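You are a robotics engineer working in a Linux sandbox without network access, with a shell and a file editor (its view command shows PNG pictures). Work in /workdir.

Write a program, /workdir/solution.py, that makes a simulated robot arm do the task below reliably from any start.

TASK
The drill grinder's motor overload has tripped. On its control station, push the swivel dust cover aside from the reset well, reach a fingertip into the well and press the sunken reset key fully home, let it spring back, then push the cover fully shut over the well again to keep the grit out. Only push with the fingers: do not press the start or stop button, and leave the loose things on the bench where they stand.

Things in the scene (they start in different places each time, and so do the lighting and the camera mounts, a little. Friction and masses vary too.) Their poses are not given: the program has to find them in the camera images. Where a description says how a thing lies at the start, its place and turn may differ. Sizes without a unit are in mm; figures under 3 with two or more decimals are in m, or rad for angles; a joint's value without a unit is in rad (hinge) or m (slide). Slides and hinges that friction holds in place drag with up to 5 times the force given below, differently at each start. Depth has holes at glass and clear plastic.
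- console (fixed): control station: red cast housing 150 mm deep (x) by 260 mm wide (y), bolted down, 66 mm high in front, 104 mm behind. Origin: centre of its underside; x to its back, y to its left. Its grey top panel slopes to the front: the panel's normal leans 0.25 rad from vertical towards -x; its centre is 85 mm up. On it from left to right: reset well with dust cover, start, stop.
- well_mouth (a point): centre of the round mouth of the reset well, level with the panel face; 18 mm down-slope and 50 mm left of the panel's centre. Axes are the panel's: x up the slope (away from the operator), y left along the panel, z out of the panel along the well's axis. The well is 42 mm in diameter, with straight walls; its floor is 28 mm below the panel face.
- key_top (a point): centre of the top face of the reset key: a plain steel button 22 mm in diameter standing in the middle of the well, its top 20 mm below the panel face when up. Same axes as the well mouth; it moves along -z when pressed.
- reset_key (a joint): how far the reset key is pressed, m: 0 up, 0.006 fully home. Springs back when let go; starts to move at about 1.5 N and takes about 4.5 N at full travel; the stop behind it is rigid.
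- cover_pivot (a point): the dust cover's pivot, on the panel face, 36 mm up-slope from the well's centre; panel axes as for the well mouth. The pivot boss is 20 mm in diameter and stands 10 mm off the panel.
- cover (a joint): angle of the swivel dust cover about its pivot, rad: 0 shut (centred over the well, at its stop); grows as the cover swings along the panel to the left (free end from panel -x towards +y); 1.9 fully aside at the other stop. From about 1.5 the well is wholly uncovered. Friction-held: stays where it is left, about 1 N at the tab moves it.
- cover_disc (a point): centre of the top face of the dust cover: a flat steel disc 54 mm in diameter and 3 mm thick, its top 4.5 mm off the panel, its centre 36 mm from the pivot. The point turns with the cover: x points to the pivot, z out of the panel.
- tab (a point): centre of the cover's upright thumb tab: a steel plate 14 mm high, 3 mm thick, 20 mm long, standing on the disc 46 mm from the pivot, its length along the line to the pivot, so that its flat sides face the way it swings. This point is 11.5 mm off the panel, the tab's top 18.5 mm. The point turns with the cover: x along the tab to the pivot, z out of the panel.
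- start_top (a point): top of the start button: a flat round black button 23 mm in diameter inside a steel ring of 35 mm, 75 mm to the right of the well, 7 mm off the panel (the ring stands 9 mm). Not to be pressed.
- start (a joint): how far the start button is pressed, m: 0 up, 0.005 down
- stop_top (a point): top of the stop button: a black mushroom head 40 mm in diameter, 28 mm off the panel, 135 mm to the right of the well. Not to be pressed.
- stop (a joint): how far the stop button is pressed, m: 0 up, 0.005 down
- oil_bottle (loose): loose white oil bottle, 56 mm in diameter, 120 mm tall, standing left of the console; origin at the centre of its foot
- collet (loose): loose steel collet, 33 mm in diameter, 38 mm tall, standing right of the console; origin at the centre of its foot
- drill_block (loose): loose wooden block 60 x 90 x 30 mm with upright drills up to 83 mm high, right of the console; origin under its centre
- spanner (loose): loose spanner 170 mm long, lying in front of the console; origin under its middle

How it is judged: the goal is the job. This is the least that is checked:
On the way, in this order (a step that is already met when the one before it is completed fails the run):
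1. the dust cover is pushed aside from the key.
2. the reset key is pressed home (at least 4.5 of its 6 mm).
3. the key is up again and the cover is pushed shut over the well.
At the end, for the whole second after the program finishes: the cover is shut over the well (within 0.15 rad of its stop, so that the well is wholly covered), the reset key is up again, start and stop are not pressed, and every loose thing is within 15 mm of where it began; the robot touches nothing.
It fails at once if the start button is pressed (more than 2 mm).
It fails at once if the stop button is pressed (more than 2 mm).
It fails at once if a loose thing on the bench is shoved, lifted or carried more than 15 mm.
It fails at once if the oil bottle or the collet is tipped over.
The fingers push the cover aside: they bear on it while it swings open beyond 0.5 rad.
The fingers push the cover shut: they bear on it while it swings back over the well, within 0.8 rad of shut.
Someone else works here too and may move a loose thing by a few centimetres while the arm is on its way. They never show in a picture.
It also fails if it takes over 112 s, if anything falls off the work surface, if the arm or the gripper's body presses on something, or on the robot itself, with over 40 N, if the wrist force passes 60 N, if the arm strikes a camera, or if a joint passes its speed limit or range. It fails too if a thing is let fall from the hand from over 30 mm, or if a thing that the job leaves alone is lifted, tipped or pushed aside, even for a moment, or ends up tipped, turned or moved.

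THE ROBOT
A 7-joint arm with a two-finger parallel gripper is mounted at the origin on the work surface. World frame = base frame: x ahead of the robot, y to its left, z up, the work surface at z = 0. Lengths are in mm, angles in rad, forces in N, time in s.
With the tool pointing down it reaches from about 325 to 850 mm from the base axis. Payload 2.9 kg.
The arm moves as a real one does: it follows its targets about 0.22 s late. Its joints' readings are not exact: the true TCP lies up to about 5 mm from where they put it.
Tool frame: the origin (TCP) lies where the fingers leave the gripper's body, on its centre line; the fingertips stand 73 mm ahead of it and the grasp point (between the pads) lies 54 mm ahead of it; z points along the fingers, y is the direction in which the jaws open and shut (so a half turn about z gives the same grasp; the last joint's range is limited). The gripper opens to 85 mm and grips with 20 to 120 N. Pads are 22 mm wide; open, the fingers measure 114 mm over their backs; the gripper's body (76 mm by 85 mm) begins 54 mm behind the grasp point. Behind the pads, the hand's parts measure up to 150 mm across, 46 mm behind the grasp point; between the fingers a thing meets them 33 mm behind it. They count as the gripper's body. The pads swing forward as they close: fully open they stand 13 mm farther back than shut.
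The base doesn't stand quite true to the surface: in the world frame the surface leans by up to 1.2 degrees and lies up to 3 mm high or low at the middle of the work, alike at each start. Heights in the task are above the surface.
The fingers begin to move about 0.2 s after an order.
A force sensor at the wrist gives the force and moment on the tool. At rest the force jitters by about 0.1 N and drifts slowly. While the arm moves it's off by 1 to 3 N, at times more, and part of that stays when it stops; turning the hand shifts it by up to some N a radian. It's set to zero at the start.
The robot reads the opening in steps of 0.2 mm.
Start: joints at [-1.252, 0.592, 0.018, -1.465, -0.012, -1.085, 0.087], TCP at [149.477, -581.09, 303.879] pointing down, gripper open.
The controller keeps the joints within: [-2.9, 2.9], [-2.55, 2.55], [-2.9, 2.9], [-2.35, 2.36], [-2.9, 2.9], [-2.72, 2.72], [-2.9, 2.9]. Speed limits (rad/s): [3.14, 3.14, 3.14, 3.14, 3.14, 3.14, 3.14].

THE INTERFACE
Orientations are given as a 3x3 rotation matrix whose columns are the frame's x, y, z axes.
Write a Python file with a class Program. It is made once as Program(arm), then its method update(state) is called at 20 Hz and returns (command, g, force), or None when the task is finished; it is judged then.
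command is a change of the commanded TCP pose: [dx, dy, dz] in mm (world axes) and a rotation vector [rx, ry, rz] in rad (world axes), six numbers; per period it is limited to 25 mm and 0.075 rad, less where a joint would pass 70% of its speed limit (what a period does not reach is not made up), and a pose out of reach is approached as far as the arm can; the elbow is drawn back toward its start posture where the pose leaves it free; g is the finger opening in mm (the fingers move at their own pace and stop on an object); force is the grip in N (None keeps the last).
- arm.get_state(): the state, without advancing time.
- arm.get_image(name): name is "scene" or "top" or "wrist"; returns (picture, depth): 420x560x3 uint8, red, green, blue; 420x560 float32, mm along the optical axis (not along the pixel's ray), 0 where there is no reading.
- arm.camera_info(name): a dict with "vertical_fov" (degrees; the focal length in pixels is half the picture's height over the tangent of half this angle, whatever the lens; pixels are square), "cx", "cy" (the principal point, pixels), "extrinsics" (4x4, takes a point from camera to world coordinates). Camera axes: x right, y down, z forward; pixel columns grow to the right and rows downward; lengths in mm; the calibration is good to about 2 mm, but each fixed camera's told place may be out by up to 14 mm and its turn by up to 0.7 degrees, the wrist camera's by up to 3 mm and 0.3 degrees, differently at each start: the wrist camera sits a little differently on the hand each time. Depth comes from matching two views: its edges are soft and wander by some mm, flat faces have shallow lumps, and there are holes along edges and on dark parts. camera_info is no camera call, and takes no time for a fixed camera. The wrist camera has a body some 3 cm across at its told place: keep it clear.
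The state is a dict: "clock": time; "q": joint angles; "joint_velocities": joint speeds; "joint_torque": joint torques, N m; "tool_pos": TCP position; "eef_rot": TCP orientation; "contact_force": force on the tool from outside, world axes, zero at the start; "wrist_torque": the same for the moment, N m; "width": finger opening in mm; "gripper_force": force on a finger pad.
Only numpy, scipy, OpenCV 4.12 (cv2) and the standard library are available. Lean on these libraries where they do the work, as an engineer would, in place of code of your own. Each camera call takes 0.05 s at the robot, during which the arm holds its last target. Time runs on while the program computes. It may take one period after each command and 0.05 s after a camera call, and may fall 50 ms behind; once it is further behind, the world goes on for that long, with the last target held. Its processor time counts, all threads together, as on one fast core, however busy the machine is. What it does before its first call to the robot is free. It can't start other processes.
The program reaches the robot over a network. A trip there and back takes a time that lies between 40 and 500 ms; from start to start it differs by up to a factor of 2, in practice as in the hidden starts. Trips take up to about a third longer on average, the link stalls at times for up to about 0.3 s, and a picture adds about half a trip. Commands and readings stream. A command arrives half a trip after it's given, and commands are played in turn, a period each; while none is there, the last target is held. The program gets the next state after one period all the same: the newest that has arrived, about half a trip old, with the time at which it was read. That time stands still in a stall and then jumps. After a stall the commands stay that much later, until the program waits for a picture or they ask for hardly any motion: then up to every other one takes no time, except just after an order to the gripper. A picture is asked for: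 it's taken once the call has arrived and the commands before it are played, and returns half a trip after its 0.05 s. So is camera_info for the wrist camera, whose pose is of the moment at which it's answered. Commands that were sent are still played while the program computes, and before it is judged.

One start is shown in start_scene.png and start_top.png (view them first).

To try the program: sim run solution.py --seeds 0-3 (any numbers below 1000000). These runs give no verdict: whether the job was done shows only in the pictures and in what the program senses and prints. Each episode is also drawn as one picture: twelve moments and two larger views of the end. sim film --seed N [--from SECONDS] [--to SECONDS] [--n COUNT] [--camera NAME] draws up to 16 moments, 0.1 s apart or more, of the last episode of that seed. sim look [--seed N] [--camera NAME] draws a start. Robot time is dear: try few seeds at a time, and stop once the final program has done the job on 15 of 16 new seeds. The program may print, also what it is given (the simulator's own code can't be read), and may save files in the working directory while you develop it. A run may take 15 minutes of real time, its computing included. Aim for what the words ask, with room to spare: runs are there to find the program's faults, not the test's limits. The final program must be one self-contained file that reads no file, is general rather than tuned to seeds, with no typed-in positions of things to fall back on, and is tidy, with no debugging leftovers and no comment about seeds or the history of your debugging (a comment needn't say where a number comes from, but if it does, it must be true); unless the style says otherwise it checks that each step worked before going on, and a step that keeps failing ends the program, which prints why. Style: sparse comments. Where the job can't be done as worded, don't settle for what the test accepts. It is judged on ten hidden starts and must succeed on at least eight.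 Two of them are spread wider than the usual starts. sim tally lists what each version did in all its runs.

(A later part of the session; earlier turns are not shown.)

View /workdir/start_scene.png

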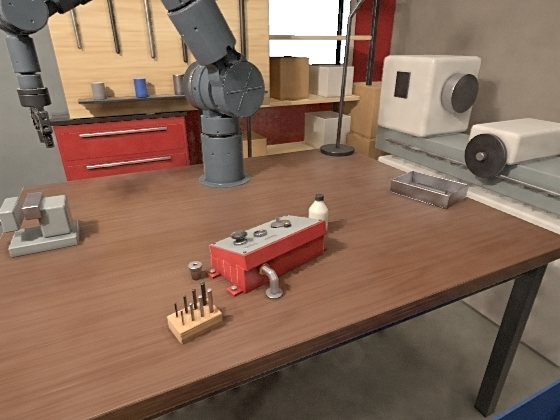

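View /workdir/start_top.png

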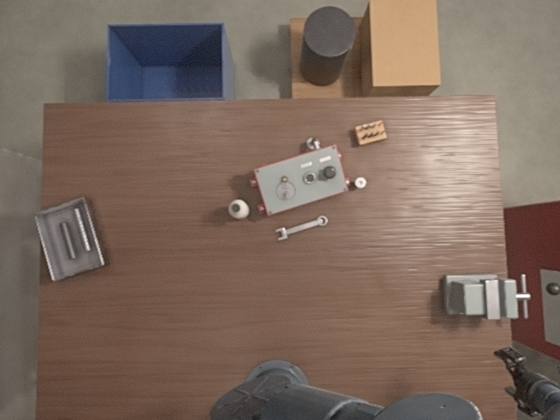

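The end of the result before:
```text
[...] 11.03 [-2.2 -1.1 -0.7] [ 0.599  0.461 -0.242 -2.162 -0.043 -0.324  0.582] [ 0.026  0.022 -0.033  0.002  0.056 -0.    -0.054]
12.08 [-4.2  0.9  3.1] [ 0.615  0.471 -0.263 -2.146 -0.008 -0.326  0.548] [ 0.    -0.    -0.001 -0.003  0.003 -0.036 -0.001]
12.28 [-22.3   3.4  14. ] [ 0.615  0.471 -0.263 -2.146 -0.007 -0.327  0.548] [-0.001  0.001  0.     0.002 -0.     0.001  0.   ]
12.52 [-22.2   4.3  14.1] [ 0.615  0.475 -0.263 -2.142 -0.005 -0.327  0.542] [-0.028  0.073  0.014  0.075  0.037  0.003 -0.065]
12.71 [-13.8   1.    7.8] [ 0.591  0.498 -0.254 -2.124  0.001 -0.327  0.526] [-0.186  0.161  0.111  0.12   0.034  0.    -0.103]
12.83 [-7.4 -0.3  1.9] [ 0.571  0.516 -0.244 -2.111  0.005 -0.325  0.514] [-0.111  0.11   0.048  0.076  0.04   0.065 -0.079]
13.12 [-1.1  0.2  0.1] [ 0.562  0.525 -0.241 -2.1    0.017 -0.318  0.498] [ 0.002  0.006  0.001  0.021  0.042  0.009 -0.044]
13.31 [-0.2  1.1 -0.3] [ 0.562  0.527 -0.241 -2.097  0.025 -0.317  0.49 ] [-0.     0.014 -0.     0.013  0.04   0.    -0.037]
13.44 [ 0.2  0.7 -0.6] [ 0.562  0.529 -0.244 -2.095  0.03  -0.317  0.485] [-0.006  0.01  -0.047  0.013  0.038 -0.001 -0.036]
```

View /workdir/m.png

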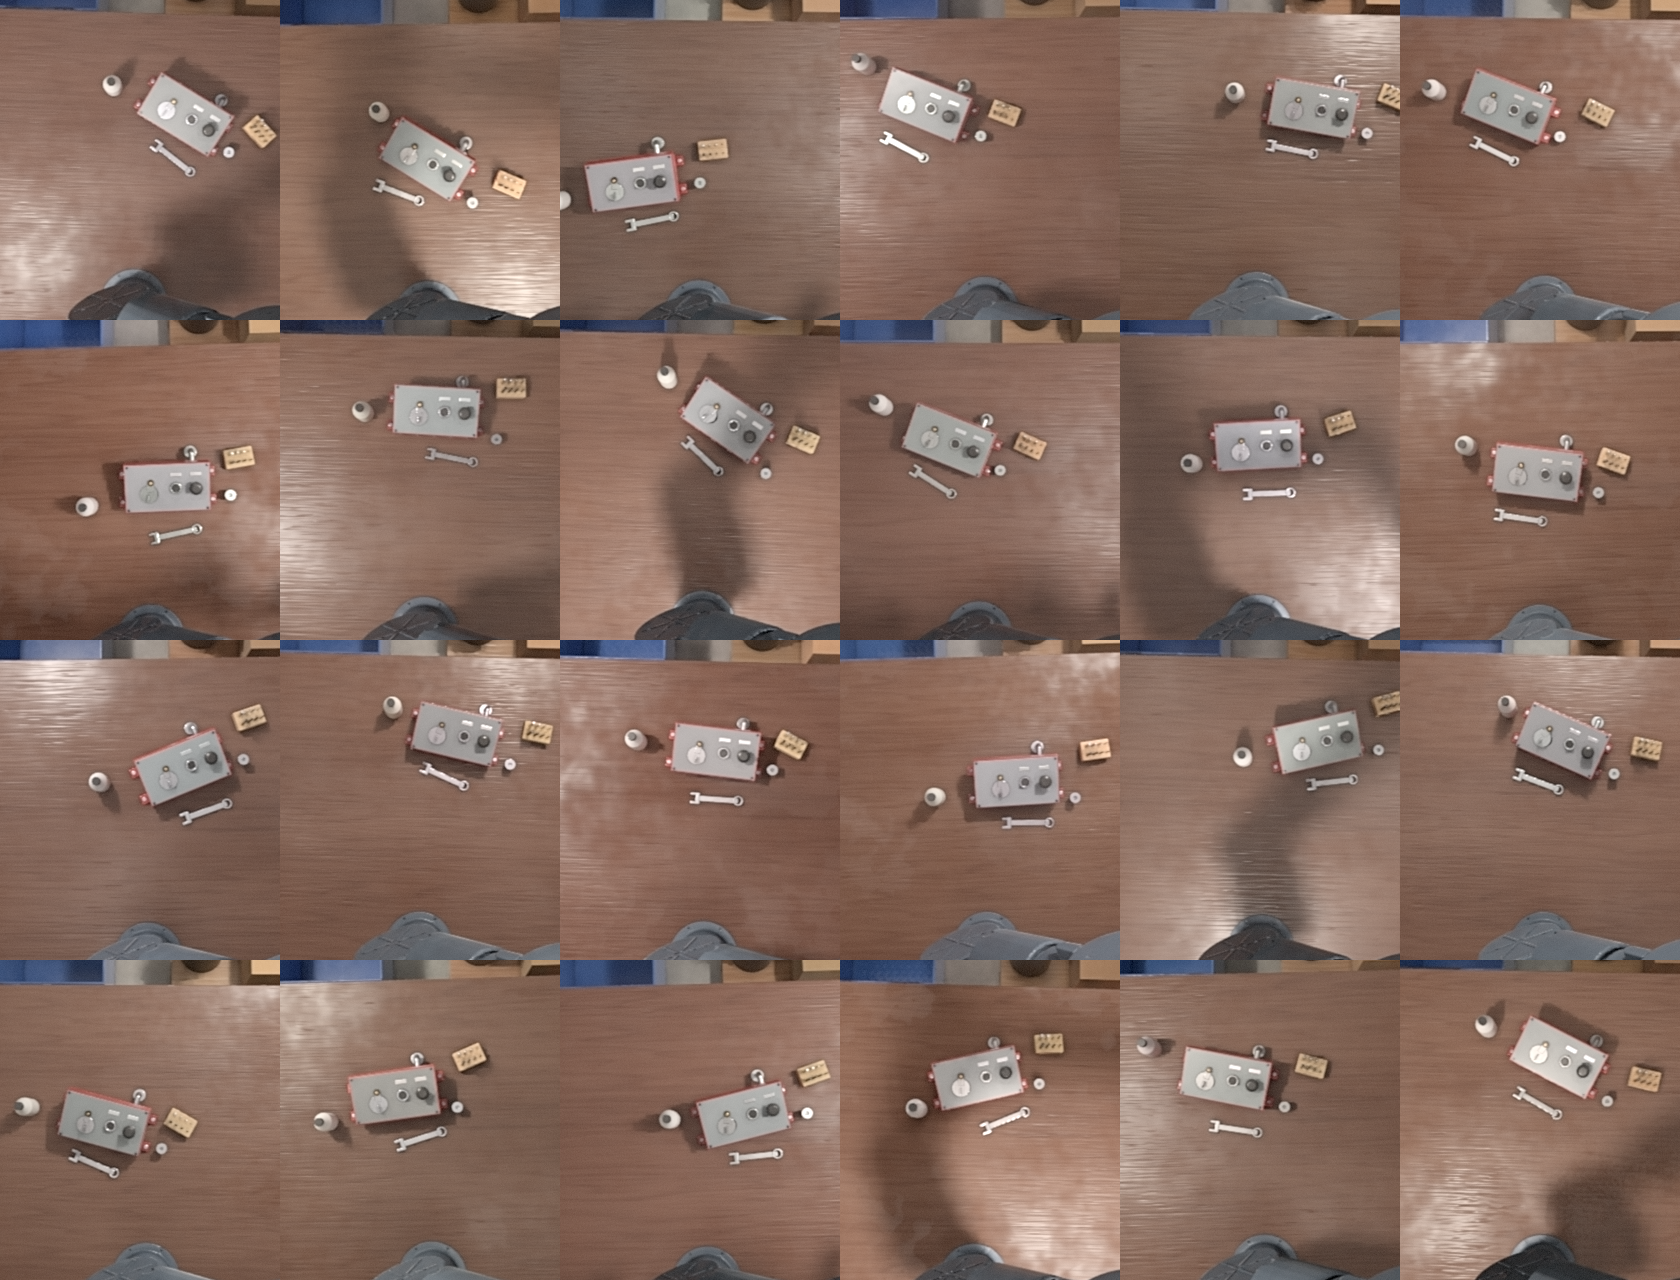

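```bash
cd /workdir; cat > solution.py <<'E'
"""Reset the grinder's overload: swing the dust cover aside, press the key, shut the cover.

Lengths are in mm. The panel frame has its origin at the mouth of the well, x up the slope,
y to the left and z out of the panel. The fingers stay shut and serve as one pusher.
"""
import cv2
import numpy as np
from scipy import ndimage
from scipy.spatial.transform import Rotation

PERIOD = 0.05
ATTEMPTS = 3
GRIP = 60.0

SLOPE = 0.25
WELL_FROM_CENTRE = np.array([-18.0, 50.0, 0.0])
WELL_RADIUS = 21.0
PIVOT = np.array([36.0, 0.0])
START = np.array([0.0, -75.0])
STOP = np.array([0.0, -135.0])
KEY_UP, KEY_HOME = -20.0, -26.0
TAB_RADIUS = 46.0

TIP = 73.0
PAD_EDGE = 11.0
PAD_END_SEEN = 68.0  # where the pads end in the depth picture, along the tool's z
TAB_REACH = PAD_EDGE + 1.5
TAB_GAP = 7.0

VIEW = (-15.0, -15.0, 85.0)
CLEAR_HEIGHT = 32.0
PUSH_HEIGHT = 10.5
ASIDE, ASIDE_ENOUGH, SHUT_ENOUGH = 1.77, 1.6, 0.06
BUMP_FORCE, KEY_FORCE, SHUT_FORCE = 18.0, 9.0, 5.0


class Failure(Exception):
    """The job cannot go on."""


class Miss(Exception):
    """One attempt at a step went wrong."""


def unit(vector):
    return vector / np.linalg.norm(vector)


def pose(rot, pos):
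    frame = np.eye(4)
    frame[:3, :3], frame[:3, 3] = rot, pos
    return frame


def about_z(angle):
    return Rotation.from_rotvec([0, 0, angle]).as_matrix()


def apply(frame, points):
    return np.asarray(points, float) @ frame[:3, :3].T + frame[:3, 3]


def within(frame, points):
    return apply(np.linalg.inv(frame), points)


def difference(goal, start):
    turn = Rotation.from_matrix(goal[:3, :3] @ start[:3, :3].T).as_rotvec()
    return np.r_[goal[:3, 3] - start[:3, 3], turn]


def eased(duration):
    """Shares of a path, one per period, with a soft start and end."""
    count = int(np.ceil(1.5 * max(duration, 0.2) / PERIOD))
    share = np.arange(1, count + 1) / count
    return share * share * (3 - 2 * share)


def camera_points(depth, info):
    """Points in the camera's frame, NaN where there is no reading."""
    focal = depth.shape[0] / 2 / np.tan(np.radians(info["vertical_fov"]) / 2)
    row, col = np.indices(depth.shape)
    z = np.where(depth > 0, depth, np.nan)
    return np.dstack([(col - info["cx"]) / focal * z, (row - info["cy"]) / focal * z, z])


def fit_plane(points, bands):
    inliers = points
    for band in bands:
        if len(inliers) < 200:
            raise Miss("too few depth points on a flat face")
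        centre = inliers.mean(0)
        normal = np.linalg.eigh(np.cov(inliers.T))[1][:, 0]
        normal *= np.sign(normal[2])
        inliers = points[np.abs((points - centre) @ normal) < band]
    return centre, normal


def largest_blob(mask):
    labels, count = ndimage.label(ndimage.binary_closing(mask))
    if count == 0:
        return mask
    return mask & (labels == 1 + np.argmax(np.bincount(labels.ravel())[1:]))


def find_console(points):
    """Rough panel frame from an overhead cloud: the sloping face of the right size."""
    bench = (points[..., 0] > 200) & (np.hypot(points[..., 0], points[..., 1]) < 1000)
    origin, up = fit_plane(points[bench & (np.abs(points[..., 2]) < 45)][::7], (15, 8, 5))
    height = (points - origin) @ up
    raised = bench & (height > 52) & (height < 140)
    labels, count = ndimage.label(ndimage.binary_opening(ndimage.binary_closing(raised), iterations=3))
    candidates = []
    for label in range(1, count + 1):
        blob = points[raised & (labels == label)]
        if len(blob) < 1500:
            continue
        centre, normal = fit_plane(blob, (10, 6, 4, 4))
        face = blob[np.abs((blob - centre) @ normal) < 6]
        middle, sides, turn = cv2.minAreaRect(face[:, :2].astype(np.float32))
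        tilt = np.arccos(normal @ up)
        misfit = abs(min(sides) - 150) + abs(max(sides) - 260) + 300 * abs(tilt - SLOPE)
        back = about_z(np.radians(turn + 90 * (sides[0] > sides[1])))[:, 0]
        left = unit(np.cross(up, back)) * np.sign(back @ (up - normal))
        normal = Rotation.from_rotvec(-SLOPE * left).apply(up)
        z = centre[2] - normal[:2] @ (middle - centre[:2]) / normal[2]
        frame = pose(np.column_stack([np.cross(left, normal), left, normal]), [*middle, z])
        candidates.append((misfit, frame @ pose(np.eye(3), WELL_FROM_CENTRE)))
    misfit, frame = min(candidates, key=lambda item: item[0], default=(np.inf, None))
    if misfit > 90:
        raise Miss("the console is not in the overhead picture")
    return frame


def camera_offset(points):
    """Shift, in tool axes, that puts the shut pads where they must be in a wrist cloud."""
    x, y, z = np.moveaxis(points, -1, 0)
    pads = (np.abs(y) < 12) & (x > 0) & (x < 18) & (z > 42) & (z < 78)
    if np.count_nonzero(pads & (z < 60)) < 200:
        raise Miss("the fingertips are not in the wrist picture")
    edge = np.percentile(x[pads & (z < 60)], 75)
    face = largest_blob(pads & (np.abs(x - edge) < 1.3))
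    middle = np.mean(np.percentile(y[face], [5, 95]))
    offset = np.array([PAD_EDGE - edge, -middle, PAD_END_SEEN - np.percentile(z[face], 98)])
    if np.abs(offset).max() > 6:
        raise Miss("the fingertips are not where they should be in the wrist picture")
    return offset


def find_knob(points, near, radius, low, high):
    """Centre of the raised part of the panel with its top between two heights."""
    close = np.linalg.norm(points[..., :2] - near, axis=-1) < radius
    top = largest_blob(close & (points[..., 2] > low) & (points[..., 2] < high))
    if np.count_nonzero(top) < 60:
        raise Miss("a button or the cover's pivot is not in the wrist picture")
    return np.array(cv2.fitEllipse(cv2.convexHull(points[top][:, :2].astype(np.float32)))[0])


def refine_panel(panel, cloud):
    """Panel frame from its face, the cover's pivot and the two buttons."""
    points = within(panel, cloud)
    face = points[(np.abs(points - [18, -50, 0]) < [55, 110, 35]).all(-1)]
    if len(face) < 5000:
        raise Miss("the panel is not in the wrist picture")
    face = face[np.abs(face[:, 2] - np.median(face[:, 2])) < 7]
    centre, normal = fit_plane(face, (3, 2, 1.5, 1.5))
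    tilt = Rotation.align_vectors([normal], [[0, 0, 1]])[0].as_matrix()
    panel = panel @ pose(tilt, [0, 0, centre @ normal / normal[2]])

    points = within(panel, cloud)
    stop = find_knob(points, STOP, 55, 21, 33)
    start = find_knob(points, stop + START - STOP, 27, 5, 13)
    pivot = find_knob(points, start + PIVOT - START, 22, 7.5, 16)
    model, seen = np.array([PIVOT, START, STOP]), np.array([pivot, start, stop])
    a, b = model - model.mean(0), seen - seen.mean(0)
    turn = about_z(np.arctan2(np.sum(a[:, 0] * b[:, 1] - a[:, 1] * b[:, 0]), np.sum(a * b)))
    errors = seen - model @ turn[:2, :2].T
    if np.abs(errors - errors.mean(0)).max() > 4:
        raise Miss("the pivot and the buttons do not match the panel's layout")
    return panel @ pose(turn, [*np.average(errors, axis=0, weights=[3, 2, 1]), 0])


def cover_angle(points):
    """Bearing of the cover's disc from the pivot, from a cloud in the panel frame."""
    arm = points[..., :2] - PIVOT
    radius = np.linalg.norm(arm, axis=-1)
    cover = largest_blob((radius > 20) & (radius < 66) & (arm[..., 1] > -35)
                         & (points[..., 2] > 2.3) & (points[..., 2] < 22))
    if np.count_nonzero(cover) < 1000:
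        raise Miss("the cover is not in the wrist picture")
    moments = cv2.moments(cv2.convexHull(arm[cover].astype(np.float32)))
    return np.arctan2(moments["m01"], -moments["m10"])


def key_height(points):
    key = np.linalg.norm(points[..., :2], axis=-1) < 7
    if np.count_nonzero(key) < 30:
        raise Miss("the key is not in the wrist picture")
    return np.median(points[key][:, 2])


def well_centre(points, camera):
    """Centre of the open well's mouth: where the rays to sunken points cross the panel."""
    sunk = largest_blob((np.linalg.norm(points[..., :2], axis=-1) < 30) & (points[..., 2] < -2.5))
    if np.count_nonzero(sunk) < 500:
        raise Miss("the well is not in the wrist picture")
    rays = points[sunk] - camera
    mouth = camera[:2] - rays[:, :2] * camera[2] / rays[:, 2:]
    centre, axes, _ = cv2.fitEllipse(cv2.convexHull(mouth.astype(np.float32)))
    if np.abs(np.array(axes) - 2 * WELL_RADIUS).max() > 6 or np.linalg.norm(centre) > 5:
        raise Miss("the well's mouth does not look clear and round")
    return np.array(centre)


class Program:
    def __init__(self, arm):
        self.arm = arm
        self.state = None
        self.target = None
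        self.rest_force = np.zeros(3)
        self.offset = None
        self.panel = None
        self.points = None
        self.camera = None
        self.angle = None
        self.commands = self.job()

    def update(self, state):
        self.state = state
        try:
            command = next(self.commands, None)
        except Failure as reason:
            print(f"Stopped: {reason}")
            return None
        return None if command is None else (command, 0.0, GRIP)

    def job(self):
        yield from self.attempt("finding the console", self.locate)
        yield from self.travel(self.hand(VIEW))
        yield from self.attempt("measuring the panel", self.look)
        yield from self.attempt("pushing the cover aside", self.open_cover)
        yield from self.attempt("pressing the key", self.press_key)
        yield from self.attempt("letting the key spring back", self.check_key)
        yield from self.attempt("shutting the cover", self.shut_cover)
        print("Done: the key was pressed and the cover is shut.")

    def attempt(self, name, step):
        for _ in range(ATTEMPTS):
            try:
                return (yield from step())
            except Miss as reason:
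                print(f"Trouble {name}: {reason}")
                if self.panel is not None:
                    yield from self.withdraw()
        raise Failure(f"{name} failed {ATTEMPTS} times")

    # Motion

    def measured(self):
        return pose(self.state["eef_rot"], self.state["tool_pos"])

    def load(self):
        return np.asarray(self.state["contact_force"]) - self.rest_force

    def hand(self, tip, yaw=0.0):
        """Tool pose square to the panel, with the fingertips at a point of the panel frame."""
        rot = about_z(yaw) @ np.diag([1.0, -1.0, -1.0])
        return self.panel @ pose(rot, np.add(tip, [0, 0, TIP]))

    def tip(self, tool):
        return within(self.panel, apply(tool, [0, 0, TIP]))

    def beside_tab(self, angle, lead, height):
        """Tool pose with the pads' edges facing the tab, `lead` mm ahead of it on its way open."""
        outward = np.array([-np.cos(angle), np.sin(angle)])
        onward = np.array([np.sin(angle), np.cos(angle)])
        return self.hand([*(PIVOT + TAB_RADIUS * outward + lead * onward), height], np.pi / 2 - angle)

    def follow(self, poses, limit=np.inf):
        for goal in poses:
            if np.linalg.norm(self.load()) > limit:
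                self.rest_force, force = self.rest_force, np.linalg.norm(self.load())
                yield from self.move(self.measured(), speed=120)
                raise Miss(f"unexpected contact of {force:.0f} N")
            command, self.target = difference(goal, self.target), goal
            yield command

    def hold(self, duration, limit=np.inf):
        yield from self.follow([self.target] * round(duration / PERIOD), limit)

    def move(self, goal, speed=120.0, limit=np.inf):
        start = self.target
        shift, turn = np.split(difference(goal, start), 2)
        shares = eased(max(np.linalg.norm(shift) / speed, np.linalg.norm(turn) / 1.1))
        yield from self.follow(
            (pose(Rotation.from_rotvec(s * turn).as_matrix() @ start[:3, :3], start[:3, 3] + s * shift)
             for s in shares), limit)

    def travel(self, goal):
        """Swing round the base, so as not to pass close to it."""
        start = self.target
        swing = np.arctan2(goal[1, 3], goal[0, 3]) - np.arctan2(start[1, 3], start[0, 3])
        shift, turn = np.split(difference(pose(about_z(-swing), 0) @ goal, start), 2)
        shares = eased(max(abs(swing) / 0.6, np.linalg.norm(turn) / 0.6, np.linalg.norm(shift) / 200))
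        yield from self.follow(
            pose(about_z(s * swing), 0)
            @ pose(Rotation.from_rotvec(s * turn).as_matrix() @ start[:3, :3], start[:3, 3] + s * shift)
            for s in shares)

    def catch_up(self):
        """Wait until the commands sent have been played; gives the wrist camera's data."""
        info = self.arm.camera_info("wrist")
        self.state = self.arm.get_state()
        return info

    def settle(self, limit=np.inf):
        yield from self.hold(0.5, limit)
        self.catch_up()

    def line_up(self, goal, speed=120.0):
        """Move through free air, check the arrival and zero the force there."""
        yield from self.move(goal, speed)
        for _ in range(4):
            yield from self.settle()
            error = difference(goal, self.measured())
            if np.linalg.norm(error[:3]) < 2:
                break
        if np.linalg.norm(error[:3]) > 4 or np.linalg.norm(error[3:]) > 0.04:
            self.target = self.measured()
            raise Miss("the arm did not reach its pose")
        self.rest_force = np.array(self.state["contact_force"])

    def creep(self, direction, distance, speed, force):
        """Advance until the resistance reaches `force`; tells whether it did."""
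        step = pose(np.eye(3), direction * speed * PERIOD)
        moving = round(distance / speed / PERIOD)
        for count in range(moving + round(0.8 / PERIOD)):
            if -self.load() @ direction > force:
                return True
            yield from self.follow([step @ self.target if count < moving else self.target], BUMP_FORCE + force)
        return False

    def withdraw(self):
        """Lift straight out from the panel, then go to the viewing pose."""
        rise = CLEAR_HEIGHT - self.tip(self.target)[2]
        if rise > 0:
            yield from self.move(pose(np.eye(3), rise * self.panel[:3, 2]) @ self.target, speed=35)
        yield from self.move(self.hand(VIEW))

    # Steps

    def locate(self):
        self.target = self.measured()
        yield from self.hold(1.5)
        depth = self.arm.get_image("top")[1]
        self.state = self.arm.get_state()
        self.target = self.measured()
        info = self.arm.camera_info("top")
        self.panel = find_console(apply(np.asarray(info["extrinsics"]), camera_points(depth, info)))

    def look(self):
        """Measure the panel frame and the cover's angle from the viewing pose."""
        yield from self.hold(0.6)
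        before = np.asarray(self.catch_up()["extrinsics"])
        for _ in range(4):
            depth = self.arm.get_image("wrist")[1]
            info = self.catch_up()
            camera = np.array(info["extrinsics"])
            if np.linalg.norm(camera[:3, 3] - before[:3, 3]) < 1:
                break
            before = camera
        else:
            raise Miss("the arm does not come to rest")
        tool = self.measured()
        seen = camera_points(cv2.medianBlur(depth, 3), info)
        if self.offset is None:
            self.offset = camera_offset(apply(np.linalg.inv(tool) @ camera, seen))
        camera[:3, 3] += tool[:3, :3] @ self.offset
        cloud = apply(camera, seen)
        self.panel = refine_panel(self.panel, cloud)
        self.points, self.camera = within(self.panel, cloud), within(self.panel, camera[:3, 3])
        self.angle = cover_angle(self.points)

    def swing_cover(self, goal):
        """Come down beside the tab and push it round to an angle."""
        start, side = self.angle, np.sign(self.angle - goal)
        self.angle = None
        yield from self.line_up(self.beside_tab(start, side * (TAB_REACH + TAB_GAP), CLEAR_HEIGHT))
        yield from self.move(self.beside_tab(start, side * (TAB_REACH + TAB_GAP), PUSH_HEIGHT), 20, BUMP_FORCE)
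        yield from self.move(self.beside_tab(start, side * TAB_REACH, PUSH_HEIGHT), 15, BUMP_FORCE)
        angles = start + (goal - start) * eased(abs(goal - start) / 0.5)
        yield from self.follow((self.beside_tab(a, side * TAB_REACH, PUSH_HEIGHT) for a in angles), BUMP_FORCE)
        yield from self.settle(BUMP_FORCE)

    def open_cover(self):
        if self.angle is None:
            yield from self.look()
        if self.angle < ASIDE_ENOUGH:
            yield from self.swing_cover(ASIDE)
            yield from self.move(self.beside_tab(ASIDE, -TAB_REACH - TAB_GAP, PUSH_HEIGHT + 2), 25)
            yield from self.withdraw()
            yield from self.look()
        if self.angle < ASIDE_ENOUGH:
            raise Miss(f"the cover is only {self.angle:.2f} rad aside")
        print(f"Cover aside at {self.angle:.2f} rad.")

    def press_key(self):
        if self.angle is None:
            yield from self.open_cover()
        self.angle = None
        well = well_centre(self.points, self.camera)
        inward = -self.panel[:3, 2]
        yield from self.move(self.hand([*well, CLEAR_HEIGHT]))
        yield from self.line_up(self.hand([*well, 10]), 30)
        yield from self.move(self.hand([*well, KEY_UP + 4]), 12, BUMP_FORCE)
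        yield from self.settle(BUMP_FORCE)
        self.rest_force = np.array(self.state["contact_force"])
        stopped = yield from self.creep(inward, 15, 2.0, KEY_FORCE)
        force, depth = -self.load() @ inward, self.tip(self.measured())[2]
        if not stopped or depth > KEY_HOME + 3:
            raise Miss(f"no firm stop at the key's depth: {force:.0f} N at {depth:.1f} mm")
        print(f"Key home: {force:.0f} N with the fingertips at {depth:.1f} mm.")
        yield from self.move(self.hand([*well, KEY_UP + 4]), 15)
        yield from self.withdraw()

    def check_key(self):
        yield from self.look()
        height = key_height(self.points)
        if height < KEY_UP - 3:
            raise Miss(f"the key's top is at {height:.1f} mm")
        print(f"Key up again at {height:.1f} mm.")

    def shut_cover(self):
        if self.angle is None:
            yield from self.look()
        if self.angle > SHUT_ENOUGH:
            short = min(0.1, self.angle - 0.02)
            yield from self.swing_cover(short)
            self.rest_force = np.array(self.state["contact_force"])
            yield from self.creep(-self.panel[:3, 1], short * TAB_RADIUS + 3, 2.0, SHUT_FORCE)
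            yield from self.move(self.beside_tab(short, TAB_REACH + TAB_GAP, PUSH_HEIGHT + 2), 25)
            yield from self.withdraw()
            yield from self.look()
        if self.angle > SHUT_ENOUGH:
            raise Miss(f"the cover is still {self.angle:.2f} rad open")
        print(f"Cover shut at {self.angle:.2f} rad.")
E
sed -i 's/self.rest_force, force = self.rest_force, np.linalg.norm(self.load())/force = np.linalg.norm(self.load())/' solution.py
cat > a4.py <<'E'
from solution import *
import pickle,glob
np.set_printoptions(precision=2,suppress=True,linewidth=150)
for f in sorted(glob.glob('d/p1*')):
    D=pickle.load(open(f,'rb'))
    im,dep,ci=D['top'];W=find_console(apply(ci['extrinsics'],camera_points(dep,ci)));print(W[:3,3])
    for im,dep,ci,st in D['w'][:3]:
        T=pose(st['eef_rot'],st['tool_pos']);C=ci['extrinsics'].copy();seen=camera_points(cv2.medianBlur(dep,3),ci)
        off=camera_offset(apply(np.linalg.inv(T)@C,seen));cl=apply(C,seen)
        try:
            P=refine_panel(W,cl);p=within(P,cl)
            print(off,P[:3,3],np.degrees(np.arctan2(P[0,1],P[1,1])).round(2),cover_angle(p).round(3),find_knob(p,PIVOT,22,7.5,16),find_knob(p,START,27,5,13),find_knob(p,STOP,40,21,33))
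        except Miss as e: print(off,e)
D=pickle.load(open(f,'rb'))
for s,p,r in D['log'][:14]: print(s['clock'],s['tool_pos'])
E
python3 a4.py
```

```text
[616.16 197.37  69.4 ]
[0.61 2.14 0.84] the pivot and the buttons do not match the panel's layout
[0.67 2.28 1.17] the pivot and the buttons do not match the panel's layout
[0.68 2.18 1.31] the pivot and the buttons do not match the panel's layout
[477.66  90.97  92.05]
[ 1.82 -0.22 -2.03] the pivot and the buttons do not match the panel's layout
[ 1.93 -0.14 -0.37] the pivot and the buttons do not match the panel's layout
[ 1.94 -0.21 -0.21] the pivot and the buttons do not match the panel's layout
0.0 [ 149.5  -578.11  301.48]
0.3917 [ 149.45 -578.12  301.54]
0.4417 [ 149.5  -578.11  301.54]
0.4833 [ 149.56 -578.1   301.54]
0.5333 [ 149.51 -578.11  301.54]
0.5833 [ 149.47 -578.11  301.54]
0.6167 [ 149.5  -578.11  301.54]
0.6667 [ 149.54 -578.1   301.54]
0.7167 [ 149.51 -578.11  301.54]
0.7667 [ 149.48 -578.11  301.54]
0.8417 [ 149.54 -578.07  301.67]
0.8917 [ 149.53 -578.14  302.41]
0.9333 [ 149.56 -578.31  303.44]
0.9667 [ 149.57 -578.2   304.25]
```

```bash
cd /workdir; sed 's/^    a, b = model - model.mean(0)/    print(seen-seen[0]+PIVOT)\n&/' solution.py > s2.py; sed 's/from solution/from s2/' a4.py > a5.py; python3 a5.py | head -32
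```

```text
[616.16 197.37  69.4 ]
[[  36.      0.  ]
 [  17.42  -75.01]
 [  16.91 -134.63]]
[0.61 2.14 0.84] the pivot and the buttons do not match the panel's layout
[[  36.      0.  ]
 [  17.2   -75.14]
 [  17.05 -134.33]]
[0.67 2.28 1.17] the pivot and the buttons do not match the panel's layout
[[  36.      0.  ]
 [  17.47  -74.46]
 [  18.72 -135.61]]
[0.68 2.18 1.31] the pivot and the buttons do not match the panel's layout
[477.66  90.97  92.05]
[[  36.      0.  ]
 [  17.92  -75.84]
 [  17.11 -134.91]]
[ 1.82 -0.22 -2.03] the pivot and the buttons do not match the panel's layout
[[  36.      0.  ]
 [  17.03  -75.5 ]
 [  17.36 -134.56]]
[ 1.93 -0.14 -0.37] the pivot and the buttons do not match the panel's layout
[[  36.      0.  ]
 [  17.43  -75.13]
 [  17.54 -134.99]]
[ 1.94 -0.21 -0.21] the pivot and the buttons do not match the panel's layout
0.0 [ 149.5  -578.11  301.48]
0.3917 [ 149.45 -578.12  301.54]
0.4417 [ 149.5  -578.11  301.54]
0.4833 [ 149.56 -578.1   301.54]
0.5333 [ 149.51 -578.11  301.54]
0.5833 [ 149.47 -578.11  301.54]
```

```bash
cd /workdir; python3 - <<'E'
s=open('solution.py').read()
s=s.replace('[0.0, -75.0]','[18.0, -75.0]').replace('[0.0, -135.0]','[18.0, -135.0]')
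s=s.replace('def camera_offset(points):','def camera_offset(points, camera):')
s=s.replace('''    middle = np.mean(np.percentile(y[face], [5, 95]))
    offset = np.array([PAD_EDGE - edge, -middle, PAD_END_SEEN - np.percentile(z[face], 98)])
''','''    rays = points[face] - camera
    _, y, z = (camera + rays * (edge - camera[0]) / rays[:, :1]).T
    middle = np.mean(np.percentile(y, [5, 95]))
    offset = np.array([PAD_EDGE - edge, -middle, PAD_END_SEEN - np.percentile(z, 98)])
''')
s=s.replace('''            self.offset = camera_offset(apply(np.linalg.inv(tool) @ camera, seen))
''','''            mount = np.linalg.inv(tool) @ camera
            self.offset = camera_offset(apply(mount, seen), mount[:3, 3])
''')
open('solution.py','w').write(s)
E
sed -i 's/camera_offset(apply(np.linalg.inv(T)@C,seen))/camera_offset(apply(np.linalg.inv(T)@C,seen),(np.linalg.inv(T)@C)[:3,3])/' a4.py; python3 a4.py | head -8
cat > dbg_tail.py <<'E'

import pickle,time
np.set_printoptions(precision=2,suppress=True,linewidth=160)
_P=Program
class Spy:
    def __init__(s,arm): s.arm=arm; s.ims=[]
    def get_state(s): return s.arm.get_state()
    def camera_info(s,n): return s.arm.camera_info(n)
    def get_image(s,n):
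        r=s.arm.get_image(n); s.ims.append((n,)+tuple(r)); return r
class Program(_P):
    def __init__(s,arm):
        super().__init__(Spy(arm)); s.log=[]; s.looks=[]; s.phase=''
    def update(s,st):
        r=super().update(st)
        if s.panel is not None:
            s.log.append((st['clock'],s.phase,s.tip(s.target),s.tip(pose(st['eef_rot'],st['tool_pos'])),(st['contact_force']-s.rest_force)@s.panel[:3,:3],st['q'],st['width']))
        if r is None:
            pickle.dump((s.log,s.looks,s.arm.ims),open('d/r_%d.pkl'%(time.time()*1000),'wb'))
        return r
    def attempt(s,name,step):
        s.phase=name
        yield from super().attempt(name,step)
    def look(s):
        yield from super().look()
        s.looks.append((s.points.astype('f4'),s.camera,s.panel))
        x=''
        if s.angle>1.5:
            try: x=well_centre(s.points,s.camera)
            except Miss as e: x=e
        print(' look t=%.1f'%s.state['clock'],'off',s.offset,'well',s.panel[:3,3],'yaw %.1f'%np.degrees(np.arctan2(-s.panel[0,1],s.panel[1,1])),'ang %.3f'%s.angle,x,'err',difference(s.target,s.measured())[:3])
E
cat solution.py dbg_tail.py > dbg.py; sim run dbg.py --seeds 1-2
```

```text
[616.16 197.37  69.4 ]
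[0.61 2.23 1.86] [620.85 182.82  77.39] -25.96 0.088 [35.84 -0.09] [ 18.31 -75.04] [  17.85 -134.66]
[0.67 2.35 1.75] [621.8  183.24  77.41] -25.91 0.089 [36.01  0.22] [ 18.01 -75.5 ] [  17.96 -134.69]
[0.68 2.23 2.82] [624.67 182.52  78.38] -26.46 0.124 [36.19 -0.31] [ 17.56 -74.3 ] [  18.31 -135.46]
[477.66  90.97  92.05]
[ 1.82 -0.13  0.43] [461.32  90.5   78.35] 8.44 0.2 [35.72  0.1 ] [ 18.59 -75.41] [  17.65 -134.48]
[ 1.93 -0.06  0.24] [462.81  90.93  78.57] 8.71 0.186 [36.14  0.04] [ 17.7  -75.35] [  18.19 -134.41]
[ 1.94 -0.15  0.2 ] [462.99  91.14  78.61] 8.68 0.178 [36.08  0.06] [ 17.83 -75.11] [  18.08 -134.97]
seed 1: ran (66.78 s, 0.57 s of it while the program computed)
  peaks (forces smoothed over 0.04 s; joint_speed as a share of its limit): {'wrist_N': 26.21, 'joint_speed': 0.28}
  printed:
     look t=7.7 off [0.67 2.26 1.74] well [623.93 181.3   75.76] yaw 25.7 ang 0.095  err [-0.21  2.9  -2.39]
     look t=24.8 off [0.67 2.26 1.74] well [624.13 181.39  75.86] yaw 25.5 ang 1.749 [ 1.22 -0.07] err [ 0.06  2.98 -2.32]
    Cover aside at 1.75 rad.
    Key home: 9 N with the fingertips at -25.5 mm.
     look t=45.7 off [0.67 2.26 1.74] well [623.95 181.8   75.95] yaw 25.6 ang 1.751 [ 1.14 -0.31] err [ 0.09  3.08 -2.27]
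    Key up again at 169.6 mm.
     look t=65.3 off [0.67 2.26 1.74] well [623.99 181.6   75.87] yaw 25.6 ang -0.006  err [ 0.06  2.98 -2.32]
    Cover shut at -0.01 rad.
    Done: the key was pressed and the cover is shut.
seed 2: ran (76.15 s, 0.65 s of it while the program computed)
  peaks (forces smoothed over 0.04 s; joint_speed as a share of its limit): {'wrist_N': 25.33, 'joint_speed': 0.26}
  printed:
     look t=8.4 off [ 1.95 -0.33  0.16] well [463.64  90.8   78.51] yaw -8.6 ang 0.185  err [-0.44  2.74 -2.44]
     look t=26.2 off [ 1.95 -0.33  0.16] well [463.94  90.46  78.5 ] yaw -8.8 ang 1.787 [1.03 0.42] err [ 0.01  3.48 -2.49]
    Cover aside at 1.79 rad.
    Trouble pressing the key: the arm did not reach its pose
     look t=35.1 off [ 1.95 -0.33  0.16] well [463.74  90.71  78.49] yaw -8.6 ang 1.794 [1.38 0.4 ] err [-0.73 -0.52 -1.  ]
    Cover aside at 1.79 rad.
    Key home: 10 N with the fingertips at -25.5 mm.
     look t=54.5 off [ 1.95 -0.33  0.16] well [463.51  90.61  78.44] yaw -8.6 ang 1.801 [1.26 0.29] err [-0.68 -0.4  -1.09]
    Key up again at 167.2 mm.
     look t=74.6 off [ 1.95 -0.33  0.16] well [463.72  90.49  78.42] yaw -8.7 ang 0.007  err [-0.76 -0.89 -0.84]
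    Cover shut at 0.01 rad.
    Done: the key was pressed and the cover is shut.
seed 1 drawn, picture: /workdir/pics/film_6_1.png
seed 2 drawn, picture: /workdir/pics/film_6_2.png
2 run
```

```bash
cd /workdir; cat > pl.py <<'E'
import pickle,glob,numpy as np,cv2,sys
fs=sorted(glob.glob('d/r_*'))[-int(sys.argv[1]):]
rows=[]
for f in fs:
    log,looks,ims=pickle.load(open(f,'rb'))
    t=np.array([l[0] for l in log]);tg=np.array([l[2] for l in log]);me=np.array([l[3] for l in log]);F=np.array([l[4] for l in log]);q=np.array([l[5] for l in log])
    im=np.full((480,1700,3),255,'u1');X=lambda t:(t-7)/(t.max()-7)*1690
    cols=[(0,0,255),(0,160,0),(255,0,0)]
    def line(y,y0,sc,c): cv2.polylines(im,[np.c_[X(t),y0-np.clip(y*sc,-130,230)].astype('i4')],False,c,1,cv2.LINE_AA)
    for v in range(-30,70,10): cv2.line(im,(0,int(230-v*3)),(1700,int(230-v*3)),(225,225,225));cv2.putText(im,str(v),(0,230-v*3),0,.35,(0,0,0))
    for v in range(-10,30,5): cv2.line(im,(0,430-v*4),(1700,430-v*4),(225,225,225));cv2.putText(im,str(v),(0,430-v*4),0,.35,(0,0,0))
    for s in range(10,int(t.max()),5): cv2.putText(im,str(s),(int((s-7)/(t.max()-7)*1690),478),0,.35,(0,0,0))
    for k in range(3):
        line(tg[:,k],230,3,tuple(int(.4*c+150) for c in cols[k]));line(me[:,k],230,3,cols[k]);line(F[:,k],430,4,cols[k])
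    rows.append(im);print(q.min(0).round(2),q.max(0).round(2))
cv2.imwrite('m.png',np.vstack(rows))
E
python3 pl.py 2
```

View /workdir/m.png

View /workdir/pics/film_6_1.png

```text
[-1.25  0.53 -0.27 -1.86 -0.27 -1.08 -1.66] [ 0.54  0.84  0.3  -1.47  0.37 -0.43  0.11]
[-1.25  0.34 -0.6  -2.28 -0.36 -1.08 -1.01] [ 0.83  0.76  0.03 -1.47  0.51 -0.17  0.66]
```

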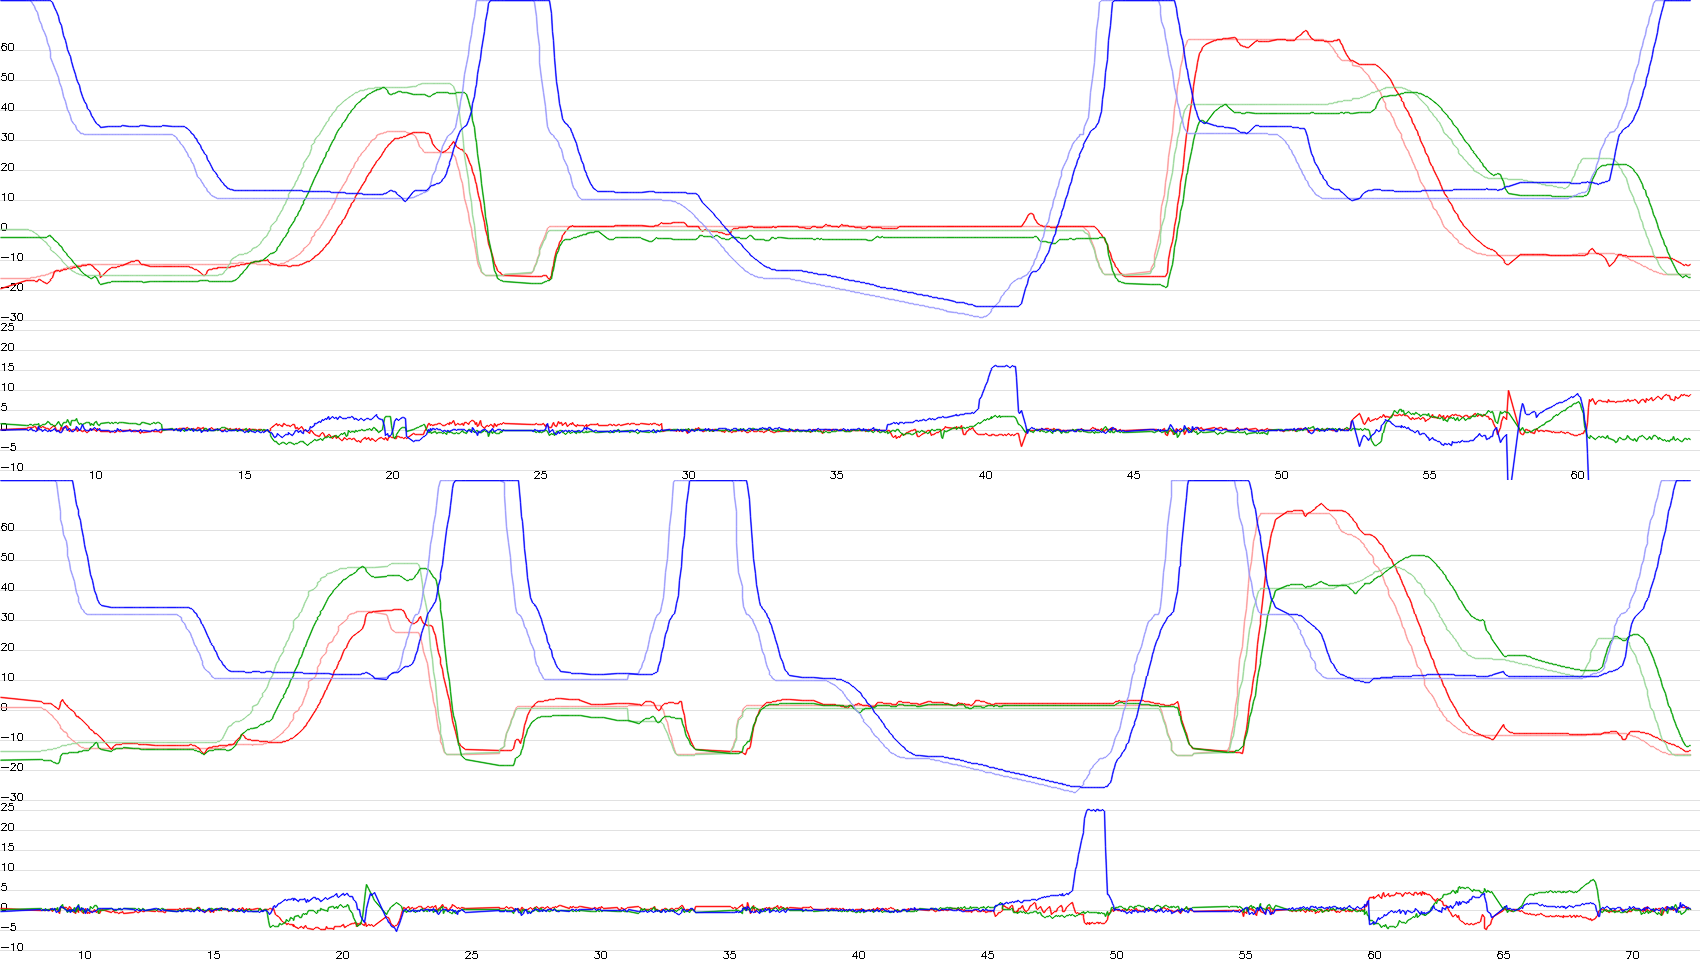

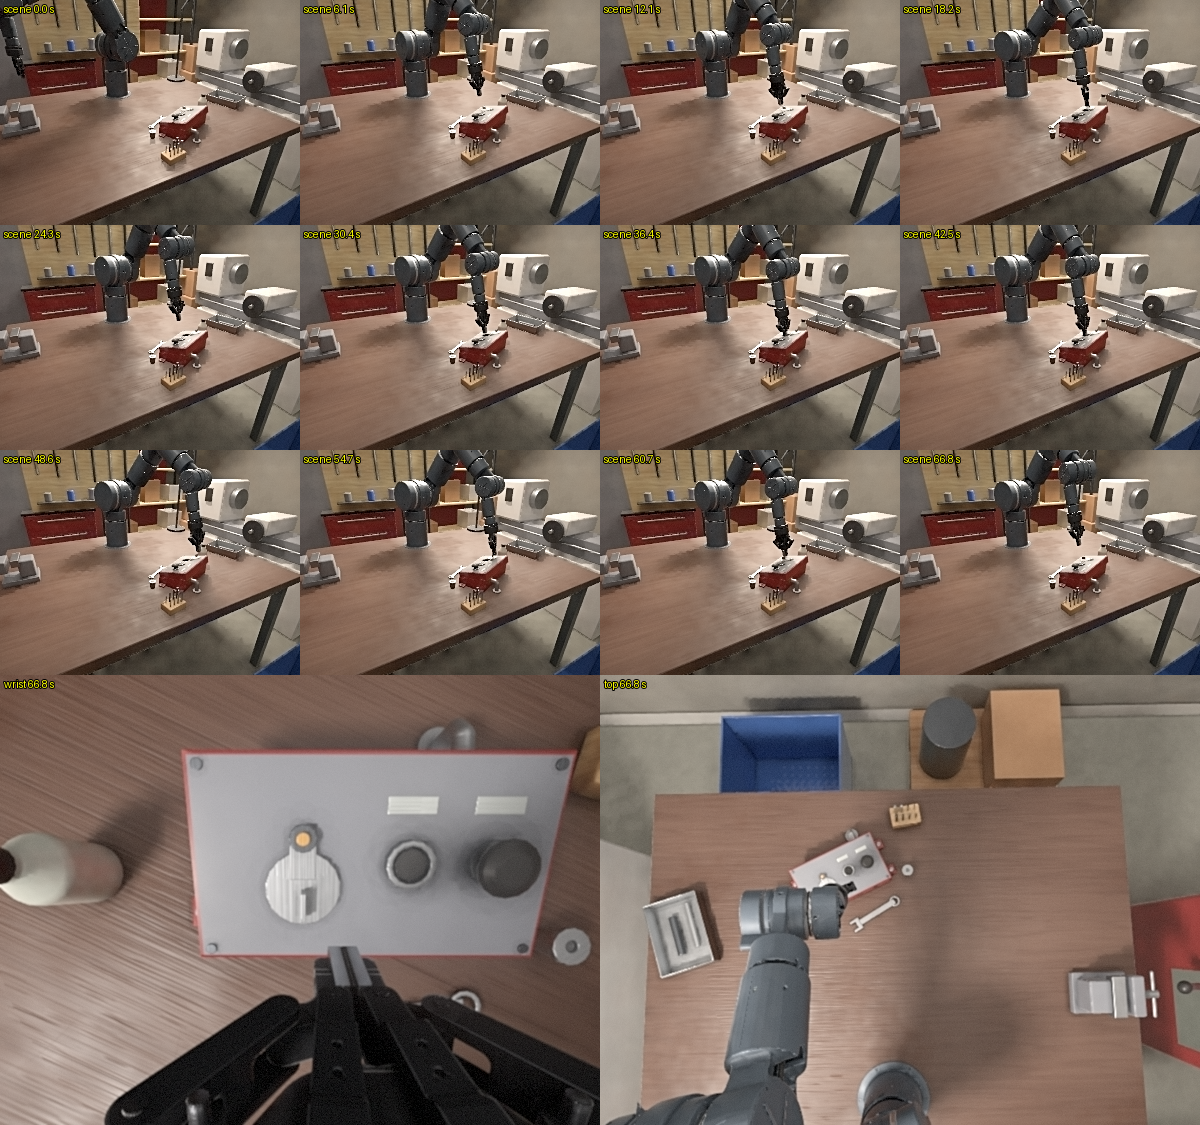

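```bash
cd /workdir; cat > a6.py <<'E'
import pickle,glob,numpy as np
from scipy.optimize import least_squares
S=[l[0] for f in glob.glob('d/p1*') for l in pickle.load(open(f,'rb'))['log']]
p=np.array([s['tool_pos'] for s in S]);z=np.array([s['eef_rot'][:,2] for s in S]);q=np.array([s['q'][3] for s in S])
def d(x,q): return np.sqrt(x[2]**2+x[3]**2+2*x[2]*x[3]*np.cos(q+x[4]))
r=least_squares(lambda x:np.linalg.norm(p-x[0]*z-[0,0,x[1]],axis=1)-d(x,q),[280,350,420,380,0]);print(r.x,np.abs(r.fun).max(),d(r.x,-2.35),d(r.x,-2.25),d(r.x,-2.2))
E
python3 a6.py
```

```text
[ 4.08558643e+02  6.27535446e+02  5.15261596e+02  3.99310074e+02
 -2.43591502e-01] 13.090437688263705 271.4800949148352 311.2214637537593 331.18354340327693
```

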